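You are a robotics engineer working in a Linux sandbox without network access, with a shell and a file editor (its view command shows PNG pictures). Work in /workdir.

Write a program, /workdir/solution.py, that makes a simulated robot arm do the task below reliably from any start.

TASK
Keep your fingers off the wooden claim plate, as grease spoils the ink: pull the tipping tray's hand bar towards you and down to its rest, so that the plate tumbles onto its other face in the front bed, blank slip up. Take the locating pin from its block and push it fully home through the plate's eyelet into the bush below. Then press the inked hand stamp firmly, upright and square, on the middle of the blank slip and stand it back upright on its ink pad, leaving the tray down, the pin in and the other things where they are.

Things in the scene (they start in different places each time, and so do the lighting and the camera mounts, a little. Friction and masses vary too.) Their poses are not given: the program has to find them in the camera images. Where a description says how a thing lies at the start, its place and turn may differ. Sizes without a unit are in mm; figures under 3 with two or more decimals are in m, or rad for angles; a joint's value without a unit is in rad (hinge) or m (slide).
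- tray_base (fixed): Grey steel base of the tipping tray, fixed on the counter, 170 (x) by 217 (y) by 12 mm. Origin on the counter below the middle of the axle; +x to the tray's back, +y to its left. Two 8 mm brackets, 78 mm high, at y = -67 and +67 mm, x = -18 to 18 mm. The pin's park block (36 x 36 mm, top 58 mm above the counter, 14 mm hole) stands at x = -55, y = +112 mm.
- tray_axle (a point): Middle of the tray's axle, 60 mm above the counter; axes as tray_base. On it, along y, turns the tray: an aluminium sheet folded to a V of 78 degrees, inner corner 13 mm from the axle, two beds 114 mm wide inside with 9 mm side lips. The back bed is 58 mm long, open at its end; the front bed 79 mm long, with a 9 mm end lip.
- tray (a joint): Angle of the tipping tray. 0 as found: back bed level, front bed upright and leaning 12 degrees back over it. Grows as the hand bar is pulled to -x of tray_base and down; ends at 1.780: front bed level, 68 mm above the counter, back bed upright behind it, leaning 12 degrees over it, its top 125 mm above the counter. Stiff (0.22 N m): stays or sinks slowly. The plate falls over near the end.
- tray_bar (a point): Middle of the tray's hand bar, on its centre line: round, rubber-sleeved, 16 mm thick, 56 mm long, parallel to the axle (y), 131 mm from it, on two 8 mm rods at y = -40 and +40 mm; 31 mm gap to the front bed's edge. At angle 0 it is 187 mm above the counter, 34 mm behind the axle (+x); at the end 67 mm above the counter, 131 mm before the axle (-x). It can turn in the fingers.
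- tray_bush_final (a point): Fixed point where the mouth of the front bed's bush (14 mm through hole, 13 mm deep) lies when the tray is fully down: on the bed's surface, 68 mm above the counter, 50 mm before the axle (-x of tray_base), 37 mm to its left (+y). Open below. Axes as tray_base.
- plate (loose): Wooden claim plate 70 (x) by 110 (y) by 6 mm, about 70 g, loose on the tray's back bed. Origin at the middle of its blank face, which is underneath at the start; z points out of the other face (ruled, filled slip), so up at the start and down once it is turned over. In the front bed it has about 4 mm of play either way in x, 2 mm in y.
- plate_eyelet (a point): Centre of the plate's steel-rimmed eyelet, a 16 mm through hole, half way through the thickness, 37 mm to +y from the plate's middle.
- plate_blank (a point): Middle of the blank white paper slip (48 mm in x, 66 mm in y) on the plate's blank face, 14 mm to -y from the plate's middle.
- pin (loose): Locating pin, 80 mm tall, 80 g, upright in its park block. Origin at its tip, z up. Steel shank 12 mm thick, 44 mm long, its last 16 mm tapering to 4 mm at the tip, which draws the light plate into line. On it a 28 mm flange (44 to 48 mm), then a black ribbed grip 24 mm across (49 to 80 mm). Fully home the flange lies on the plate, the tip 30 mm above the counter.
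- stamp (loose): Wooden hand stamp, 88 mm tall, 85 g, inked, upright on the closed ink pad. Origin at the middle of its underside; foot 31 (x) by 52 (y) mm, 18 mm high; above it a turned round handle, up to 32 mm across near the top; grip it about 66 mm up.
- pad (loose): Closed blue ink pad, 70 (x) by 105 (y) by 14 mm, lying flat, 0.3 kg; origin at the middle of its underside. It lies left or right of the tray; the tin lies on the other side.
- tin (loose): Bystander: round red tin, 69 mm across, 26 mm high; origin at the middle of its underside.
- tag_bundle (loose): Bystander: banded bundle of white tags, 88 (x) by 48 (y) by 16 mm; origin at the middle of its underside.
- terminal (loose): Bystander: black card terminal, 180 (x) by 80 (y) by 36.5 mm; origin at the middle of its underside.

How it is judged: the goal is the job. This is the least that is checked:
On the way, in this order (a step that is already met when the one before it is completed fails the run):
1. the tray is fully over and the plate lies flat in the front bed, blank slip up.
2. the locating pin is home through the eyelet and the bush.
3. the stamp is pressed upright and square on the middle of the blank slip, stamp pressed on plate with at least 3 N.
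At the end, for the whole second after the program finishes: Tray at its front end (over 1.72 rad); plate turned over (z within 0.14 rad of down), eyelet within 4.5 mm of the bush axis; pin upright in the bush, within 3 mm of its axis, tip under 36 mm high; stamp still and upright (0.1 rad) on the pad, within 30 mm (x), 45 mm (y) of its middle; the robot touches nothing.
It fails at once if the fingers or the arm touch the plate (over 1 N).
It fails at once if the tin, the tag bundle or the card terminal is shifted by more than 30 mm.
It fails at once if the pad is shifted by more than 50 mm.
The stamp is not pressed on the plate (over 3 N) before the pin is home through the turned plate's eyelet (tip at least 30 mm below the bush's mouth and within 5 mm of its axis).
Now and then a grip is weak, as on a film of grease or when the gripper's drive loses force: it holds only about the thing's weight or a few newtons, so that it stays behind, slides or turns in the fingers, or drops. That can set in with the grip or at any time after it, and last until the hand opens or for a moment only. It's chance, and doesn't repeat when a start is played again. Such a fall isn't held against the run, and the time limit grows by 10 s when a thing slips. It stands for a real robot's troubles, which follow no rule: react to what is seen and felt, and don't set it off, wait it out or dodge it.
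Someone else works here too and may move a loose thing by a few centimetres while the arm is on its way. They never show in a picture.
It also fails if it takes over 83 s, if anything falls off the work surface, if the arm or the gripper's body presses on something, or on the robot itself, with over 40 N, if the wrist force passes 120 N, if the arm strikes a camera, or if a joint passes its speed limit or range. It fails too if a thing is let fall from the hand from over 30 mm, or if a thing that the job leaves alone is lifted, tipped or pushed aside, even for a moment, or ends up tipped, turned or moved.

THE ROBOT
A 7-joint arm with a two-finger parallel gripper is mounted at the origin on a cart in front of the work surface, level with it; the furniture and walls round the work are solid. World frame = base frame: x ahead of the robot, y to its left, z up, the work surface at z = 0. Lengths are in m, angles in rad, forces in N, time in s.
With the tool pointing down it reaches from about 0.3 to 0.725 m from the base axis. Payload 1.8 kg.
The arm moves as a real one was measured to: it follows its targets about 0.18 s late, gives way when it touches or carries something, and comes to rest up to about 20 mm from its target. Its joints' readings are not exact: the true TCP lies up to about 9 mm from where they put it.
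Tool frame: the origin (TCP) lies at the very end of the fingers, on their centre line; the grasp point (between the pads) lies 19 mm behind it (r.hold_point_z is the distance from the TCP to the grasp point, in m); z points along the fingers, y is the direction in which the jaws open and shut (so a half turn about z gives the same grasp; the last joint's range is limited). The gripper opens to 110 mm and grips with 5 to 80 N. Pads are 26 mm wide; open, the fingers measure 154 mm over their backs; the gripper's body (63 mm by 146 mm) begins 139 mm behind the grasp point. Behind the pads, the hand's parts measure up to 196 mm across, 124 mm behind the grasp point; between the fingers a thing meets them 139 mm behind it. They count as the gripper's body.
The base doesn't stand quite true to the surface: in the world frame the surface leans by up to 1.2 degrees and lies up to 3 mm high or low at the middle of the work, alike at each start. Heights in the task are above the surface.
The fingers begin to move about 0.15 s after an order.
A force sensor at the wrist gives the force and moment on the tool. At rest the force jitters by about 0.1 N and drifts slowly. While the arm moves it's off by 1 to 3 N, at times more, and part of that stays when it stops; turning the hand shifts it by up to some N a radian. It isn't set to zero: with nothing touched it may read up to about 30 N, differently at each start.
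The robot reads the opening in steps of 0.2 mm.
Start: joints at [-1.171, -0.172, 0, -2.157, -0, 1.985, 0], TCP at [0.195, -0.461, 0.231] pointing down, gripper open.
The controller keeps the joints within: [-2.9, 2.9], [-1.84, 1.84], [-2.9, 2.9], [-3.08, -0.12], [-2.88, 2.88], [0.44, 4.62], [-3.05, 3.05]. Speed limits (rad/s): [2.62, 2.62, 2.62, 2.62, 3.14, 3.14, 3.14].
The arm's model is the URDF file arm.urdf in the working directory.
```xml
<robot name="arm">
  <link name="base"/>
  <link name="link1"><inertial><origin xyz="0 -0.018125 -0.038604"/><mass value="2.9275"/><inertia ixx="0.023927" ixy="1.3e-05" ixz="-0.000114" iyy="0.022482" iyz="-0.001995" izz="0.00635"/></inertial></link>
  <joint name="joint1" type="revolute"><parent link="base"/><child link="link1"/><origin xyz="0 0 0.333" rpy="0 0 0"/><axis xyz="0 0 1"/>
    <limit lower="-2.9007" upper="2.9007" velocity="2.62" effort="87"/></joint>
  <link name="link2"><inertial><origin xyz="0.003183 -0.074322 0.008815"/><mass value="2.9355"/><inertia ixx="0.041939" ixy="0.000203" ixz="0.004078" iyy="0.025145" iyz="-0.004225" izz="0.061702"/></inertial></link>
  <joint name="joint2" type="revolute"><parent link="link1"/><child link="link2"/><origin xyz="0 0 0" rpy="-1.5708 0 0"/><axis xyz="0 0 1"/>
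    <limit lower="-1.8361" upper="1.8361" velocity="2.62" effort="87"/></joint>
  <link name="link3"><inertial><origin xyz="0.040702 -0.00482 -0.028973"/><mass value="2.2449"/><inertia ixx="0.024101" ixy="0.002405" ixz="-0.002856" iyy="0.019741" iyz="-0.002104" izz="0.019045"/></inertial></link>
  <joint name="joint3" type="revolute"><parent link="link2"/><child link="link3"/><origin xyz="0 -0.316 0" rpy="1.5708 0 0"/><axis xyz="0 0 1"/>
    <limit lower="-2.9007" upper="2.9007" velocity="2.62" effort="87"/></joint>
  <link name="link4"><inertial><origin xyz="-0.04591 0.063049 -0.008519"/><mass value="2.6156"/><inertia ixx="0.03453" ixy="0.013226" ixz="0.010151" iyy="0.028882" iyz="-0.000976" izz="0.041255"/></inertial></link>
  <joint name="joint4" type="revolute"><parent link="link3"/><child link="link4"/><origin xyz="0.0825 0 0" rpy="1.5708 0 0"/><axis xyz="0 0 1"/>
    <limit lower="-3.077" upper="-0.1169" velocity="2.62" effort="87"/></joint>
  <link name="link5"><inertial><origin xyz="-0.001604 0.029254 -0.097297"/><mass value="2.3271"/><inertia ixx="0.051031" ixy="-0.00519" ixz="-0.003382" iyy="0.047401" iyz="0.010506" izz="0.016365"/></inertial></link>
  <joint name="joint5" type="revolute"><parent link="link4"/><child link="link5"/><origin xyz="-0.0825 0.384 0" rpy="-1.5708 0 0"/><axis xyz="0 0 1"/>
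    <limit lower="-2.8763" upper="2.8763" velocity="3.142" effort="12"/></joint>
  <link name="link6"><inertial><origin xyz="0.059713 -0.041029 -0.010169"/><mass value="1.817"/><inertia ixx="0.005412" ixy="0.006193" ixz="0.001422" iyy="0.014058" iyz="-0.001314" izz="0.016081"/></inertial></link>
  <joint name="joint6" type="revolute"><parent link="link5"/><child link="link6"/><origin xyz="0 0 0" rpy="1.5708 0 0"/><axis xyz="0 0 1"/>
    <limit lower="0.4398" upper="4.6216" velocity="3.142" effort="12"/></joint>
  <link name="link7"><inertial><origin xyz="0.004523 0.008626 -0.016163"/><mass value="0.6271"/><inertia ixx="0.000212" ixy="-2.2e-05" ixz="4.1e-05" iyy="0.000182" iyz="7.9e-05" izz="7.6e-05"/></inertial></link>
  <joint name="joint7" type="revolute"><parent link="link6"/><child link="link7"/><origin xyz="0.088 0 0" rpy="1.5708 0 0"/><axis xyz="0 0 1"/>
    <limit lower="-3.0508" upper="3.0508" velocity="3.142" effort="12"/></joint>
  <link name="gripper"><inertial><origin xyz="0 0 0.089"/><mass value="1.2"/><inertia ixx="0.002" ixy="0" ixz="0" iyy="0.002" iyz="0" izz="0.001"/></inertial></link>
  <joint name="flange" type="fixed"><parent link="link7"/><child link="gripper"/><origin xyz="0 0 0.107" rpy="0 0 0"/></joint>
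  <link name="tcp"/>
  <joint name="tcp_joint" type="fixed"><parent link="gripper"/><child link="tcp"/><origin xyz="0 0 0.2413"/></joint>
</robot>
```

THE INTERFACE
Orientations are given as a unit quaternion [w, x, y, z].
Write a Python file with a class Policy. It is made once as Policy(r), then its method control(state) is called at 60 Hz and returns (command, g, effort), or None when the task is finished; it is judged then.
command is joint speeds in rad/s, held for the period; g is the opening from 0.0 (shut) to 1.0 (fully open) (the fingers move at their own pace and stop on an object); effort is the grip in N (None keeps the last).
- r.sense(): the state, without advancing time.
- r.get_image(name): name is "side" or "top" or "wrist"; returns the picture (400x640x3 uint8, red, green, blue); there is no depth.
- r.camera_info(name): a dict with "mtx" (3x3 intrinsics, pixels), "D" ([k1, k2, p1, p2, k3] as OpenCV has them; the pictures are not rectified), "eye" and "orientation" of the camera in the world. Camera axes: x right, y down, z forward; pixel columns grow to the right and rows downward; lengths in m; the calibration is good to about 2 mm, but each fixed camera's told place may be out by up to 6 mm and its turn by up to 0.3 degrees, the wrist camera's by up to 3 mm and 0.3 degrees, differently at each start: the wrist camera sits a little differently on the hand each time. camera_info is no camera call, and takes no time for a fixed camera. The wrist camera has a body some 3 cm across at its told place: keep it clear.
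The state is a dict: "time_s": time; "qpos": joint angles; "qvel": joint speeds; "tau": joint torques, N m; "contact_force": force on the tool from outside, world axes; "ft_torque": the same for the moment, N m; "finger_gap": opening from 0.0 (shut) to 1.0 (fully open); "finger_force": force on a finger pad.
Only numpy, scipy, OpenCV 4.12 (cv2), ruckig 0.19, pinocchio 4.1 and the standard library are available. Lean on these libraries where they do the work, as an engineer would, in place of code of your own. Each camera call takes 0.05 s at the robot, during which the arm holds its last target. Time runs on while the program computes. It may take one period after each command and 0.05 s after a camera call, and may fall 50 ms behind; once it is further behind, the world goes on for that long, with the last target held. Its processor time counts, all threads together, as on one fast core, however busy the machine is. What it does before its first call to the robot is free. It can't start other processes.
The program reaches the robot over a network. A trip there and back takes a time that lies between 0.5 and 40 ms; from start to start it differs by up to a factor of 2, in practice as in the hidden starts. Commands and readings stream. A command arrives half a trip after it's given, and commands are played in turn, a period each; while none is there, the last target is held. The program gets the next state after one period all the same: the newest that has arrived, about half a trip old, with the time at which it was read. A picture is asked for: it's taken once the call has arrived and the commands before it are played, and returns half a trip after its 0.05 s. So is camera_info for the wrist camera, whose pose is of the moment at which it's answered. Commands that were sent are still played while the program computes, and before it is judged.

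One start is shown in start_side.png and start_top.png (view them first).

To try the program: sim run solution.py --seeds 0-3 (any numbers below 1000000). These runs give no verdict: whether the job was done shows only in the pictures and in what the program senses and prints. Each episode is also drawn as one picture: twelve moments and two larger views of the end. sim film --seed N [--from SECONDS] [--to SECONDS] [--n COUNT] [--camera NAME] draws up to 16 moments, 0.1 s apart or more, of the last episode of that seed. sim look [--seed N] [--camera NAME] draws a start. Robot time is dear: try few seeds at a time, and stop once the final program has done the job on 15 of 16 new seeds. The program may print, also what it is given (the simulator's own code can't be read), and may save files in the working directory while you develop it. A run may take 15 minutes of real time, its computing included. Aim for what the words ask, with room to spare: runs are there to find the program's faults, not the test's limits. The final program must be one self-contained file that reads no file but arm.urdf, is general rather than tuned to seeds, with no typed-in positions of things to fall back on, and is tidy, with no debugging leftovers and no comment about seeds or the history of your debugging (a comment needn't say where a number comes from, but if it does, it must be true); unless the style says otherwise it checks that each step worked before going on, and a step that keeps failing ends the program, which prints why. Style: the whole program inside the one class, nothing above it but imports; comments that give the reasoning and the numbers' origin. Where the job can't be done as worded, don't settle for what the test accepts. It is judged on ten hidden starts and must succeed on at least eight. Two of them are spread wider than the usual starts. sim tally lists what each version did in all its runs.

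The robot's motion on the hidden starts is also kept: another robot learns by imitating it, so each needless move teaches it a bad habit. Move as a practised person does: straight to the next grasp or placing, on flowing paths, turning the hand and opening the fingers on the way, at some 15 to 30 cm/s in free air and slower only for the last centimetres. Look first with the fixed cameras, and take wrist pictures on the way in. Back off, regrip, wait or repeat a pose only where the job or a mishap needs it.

View /workdir/start_side.png

View /workdir/start_top.png

```bash
cd /workdir; ls -la; sim --help; sim run --help; sim look --help; sim film --help; nproc; python3 -V
```

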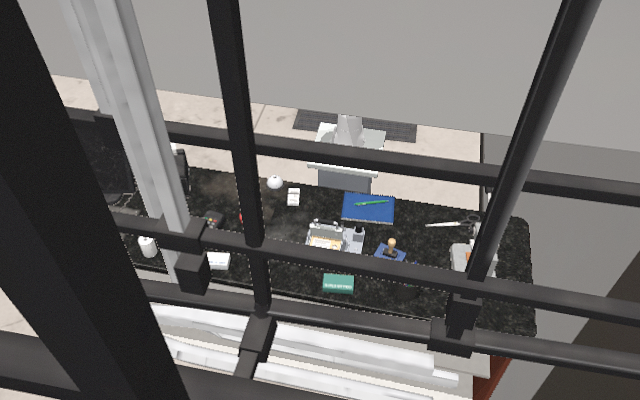

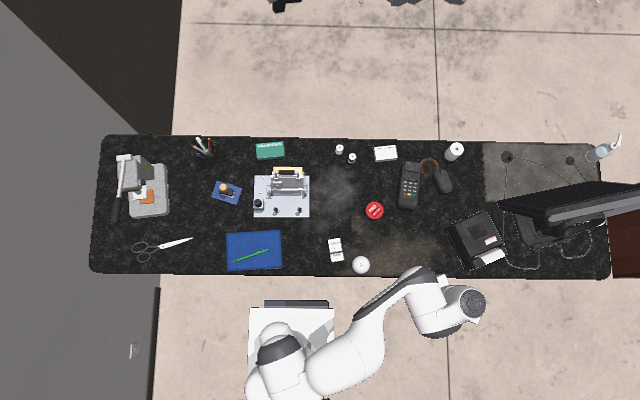

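```text
total 776
drwxr-xr-x  3 agent agent   4096 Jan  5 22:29 .
drwxr-xr-x 23 root  root    4096 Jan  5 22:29 ..
-rw-r--r--  1 agent agent   3548 Jan  1  1970 arm.urdf
drwxr-xr-x  2 agent agent   4096 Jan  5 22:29 pics
-rw-r--r--  1 agent agent 381702 Jan  1  1970 start_side.png
-rw-r--r--  1 agent agent 389317 Jan  1  1970 start_top.png
usage: sim [-h] {run,look,film,tally} ...

positional arguments:
  {run,look,film,tally}

options:
  -h, --help            show this help message and exit
usage: sim run [-h] [--seeds SEEDS] [--film] program

positional arguments:
  program

options:
  -h, --help     show this help message and exit
  --seeds SEEDS
  --film
usage: sim look [-h] [--seed SEED] [--camera CAMERA]

options:
  -h, --help       show this help message and exit
  --seed SEED
  --camera CAMERA
usage: sim film [-h] [--seed SEED] [--from START] [--to STOP] [--n N]
                [--camera CAMERA]

options:
  -h, --help       show this help message and exit
  --seed SEED
  --from START
  --to STOP
  --n N
  --camera CAMERA
4
Python 3.13.15
```

```bash
cd /workdir; mkdir -p d; cat > probe.py <<'E'
import numpy as np, cv2, pickle, time, os
class Policy:
    def __init__(s,r):
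        s.r=r
        o={}
        for n in ['top','side','wrist']:
            o[n]=(r.get_image(n),r.camera_info(n))
        o['s']=r.sense()
        k=len([f for f in os.listdir('/workdir/d') if f.startswith('start')])
        print(k,{n:o[n][1] for n in ['top','side','wrist']},o['s'],r.hold_point_z,[a for a in dir(r) if a[0]!='_'])
        pickle.dump(o,open('/workdir/d/start%d.pkl'%time.time_ns(),'wb'))
    def control(s,st): return None
E
sim run probe.py --seeds 0; sim look --seed 1; sim look --seed 2 --camera wrist; ls pics d; sim tally
```

```text
seed 0: ran (1.45 s)
  peaks (forces smoothed over 0.04 s; joint_speed as a share of its limit): {'wrist_N': 0.04, 'joint_speed': 0.0}
  printed:
    0 {'top': {'mtx': array([[454.98777351,   0.        , 315.67086243],
           [  0.        , 454.98777351, 205.52911049],
           [  0.        ,   0.        ,   1.        ]]), 'D': array([-0.00842412,  0.        ,  0.        ,  0.        ,  0.        ]), 'eye': array([ 0.2415228 , -0.06145731,  1.76591909]), 'orientation': array([-0.06379079,  0.705123  , -0.70379672,  0.05833071])}, 'side': {'mtx': array([[527.42101362,   0.        , 310.35643837],
           [  0.        , 527.42101362, 204.92446429],
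           [  0.        ,   0.        ,   1.        ]]), 'D': array([0.05824016, 0.        , 0.        , 0.        , 0.        ]), 'eye': array([1.82887823, 0.26155269, 1.56592759]), 'orientation': array([-0.22936519,  0.56687148,  0.7349173 , -0.2931636 ])}, 'wrist': {'mtx': array([[377.01938327,   0.        , 326.07886398],
           [  0.        , 377.01938327, 203.50134313],
           [  0.        ,   0.        ,   1.        ]]), 'D': array([-0.02573912,  0.        ,  0.        ,  0.        ,  0.        ]), 'eye': array([ 0.23549507, -0.5299095 ,  0.45167088]), 'orientation': array([-0.02461372, -0.1971407 ,  0.97266243,  0.12023941])}} {'time_s': 0.15, 'qpos': array([-1.17099035e+00, -1.70451539e-01, -2.68984087e-08, -2.15776205e+00,
           -6.41942013e-06,  1.98516384e+00,  1.35003745e-05]), 'qvel': array([ 0.0013564 , -0.00011119, -0.00117855,  0.00270628,  0.00024711,
            0.0013487 ,  0.00085262]), 'tau': array([  0.30117303, -26.79564208,   0.18386263,  25.44444581,
             0.76800894,   2.73509236,   0.07219112]), 'contact_force': array([  6.87778432,  13.2834995 , -22.2043595 ]), 'ft_torque': array([ 0.41320407, -0.02112391,  0.11879205]), 'finger_force': 0.0, 'finger_gap': 1.0004524886877828} 0.0189 ['PlanningError', 'camera_info', 'get_image', 'hold_point_z', 'sense']
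1 run
picture: /workdir/pics/look_1.png
picture: /workdir/pics/look_2.png
d:
start1799188203369933352.pkl

pics:
look_1.png
look_2.png
version 1, probe.py: 1 runs, on seeds 0; peak wrist force 0 N, highest fall 0 mm, largest shift of a thing to be left alone 0 mm
The program as it stands hasn't run.
```

View /workdir/pics/look_1.png

View /workdir/pics/look_2.png

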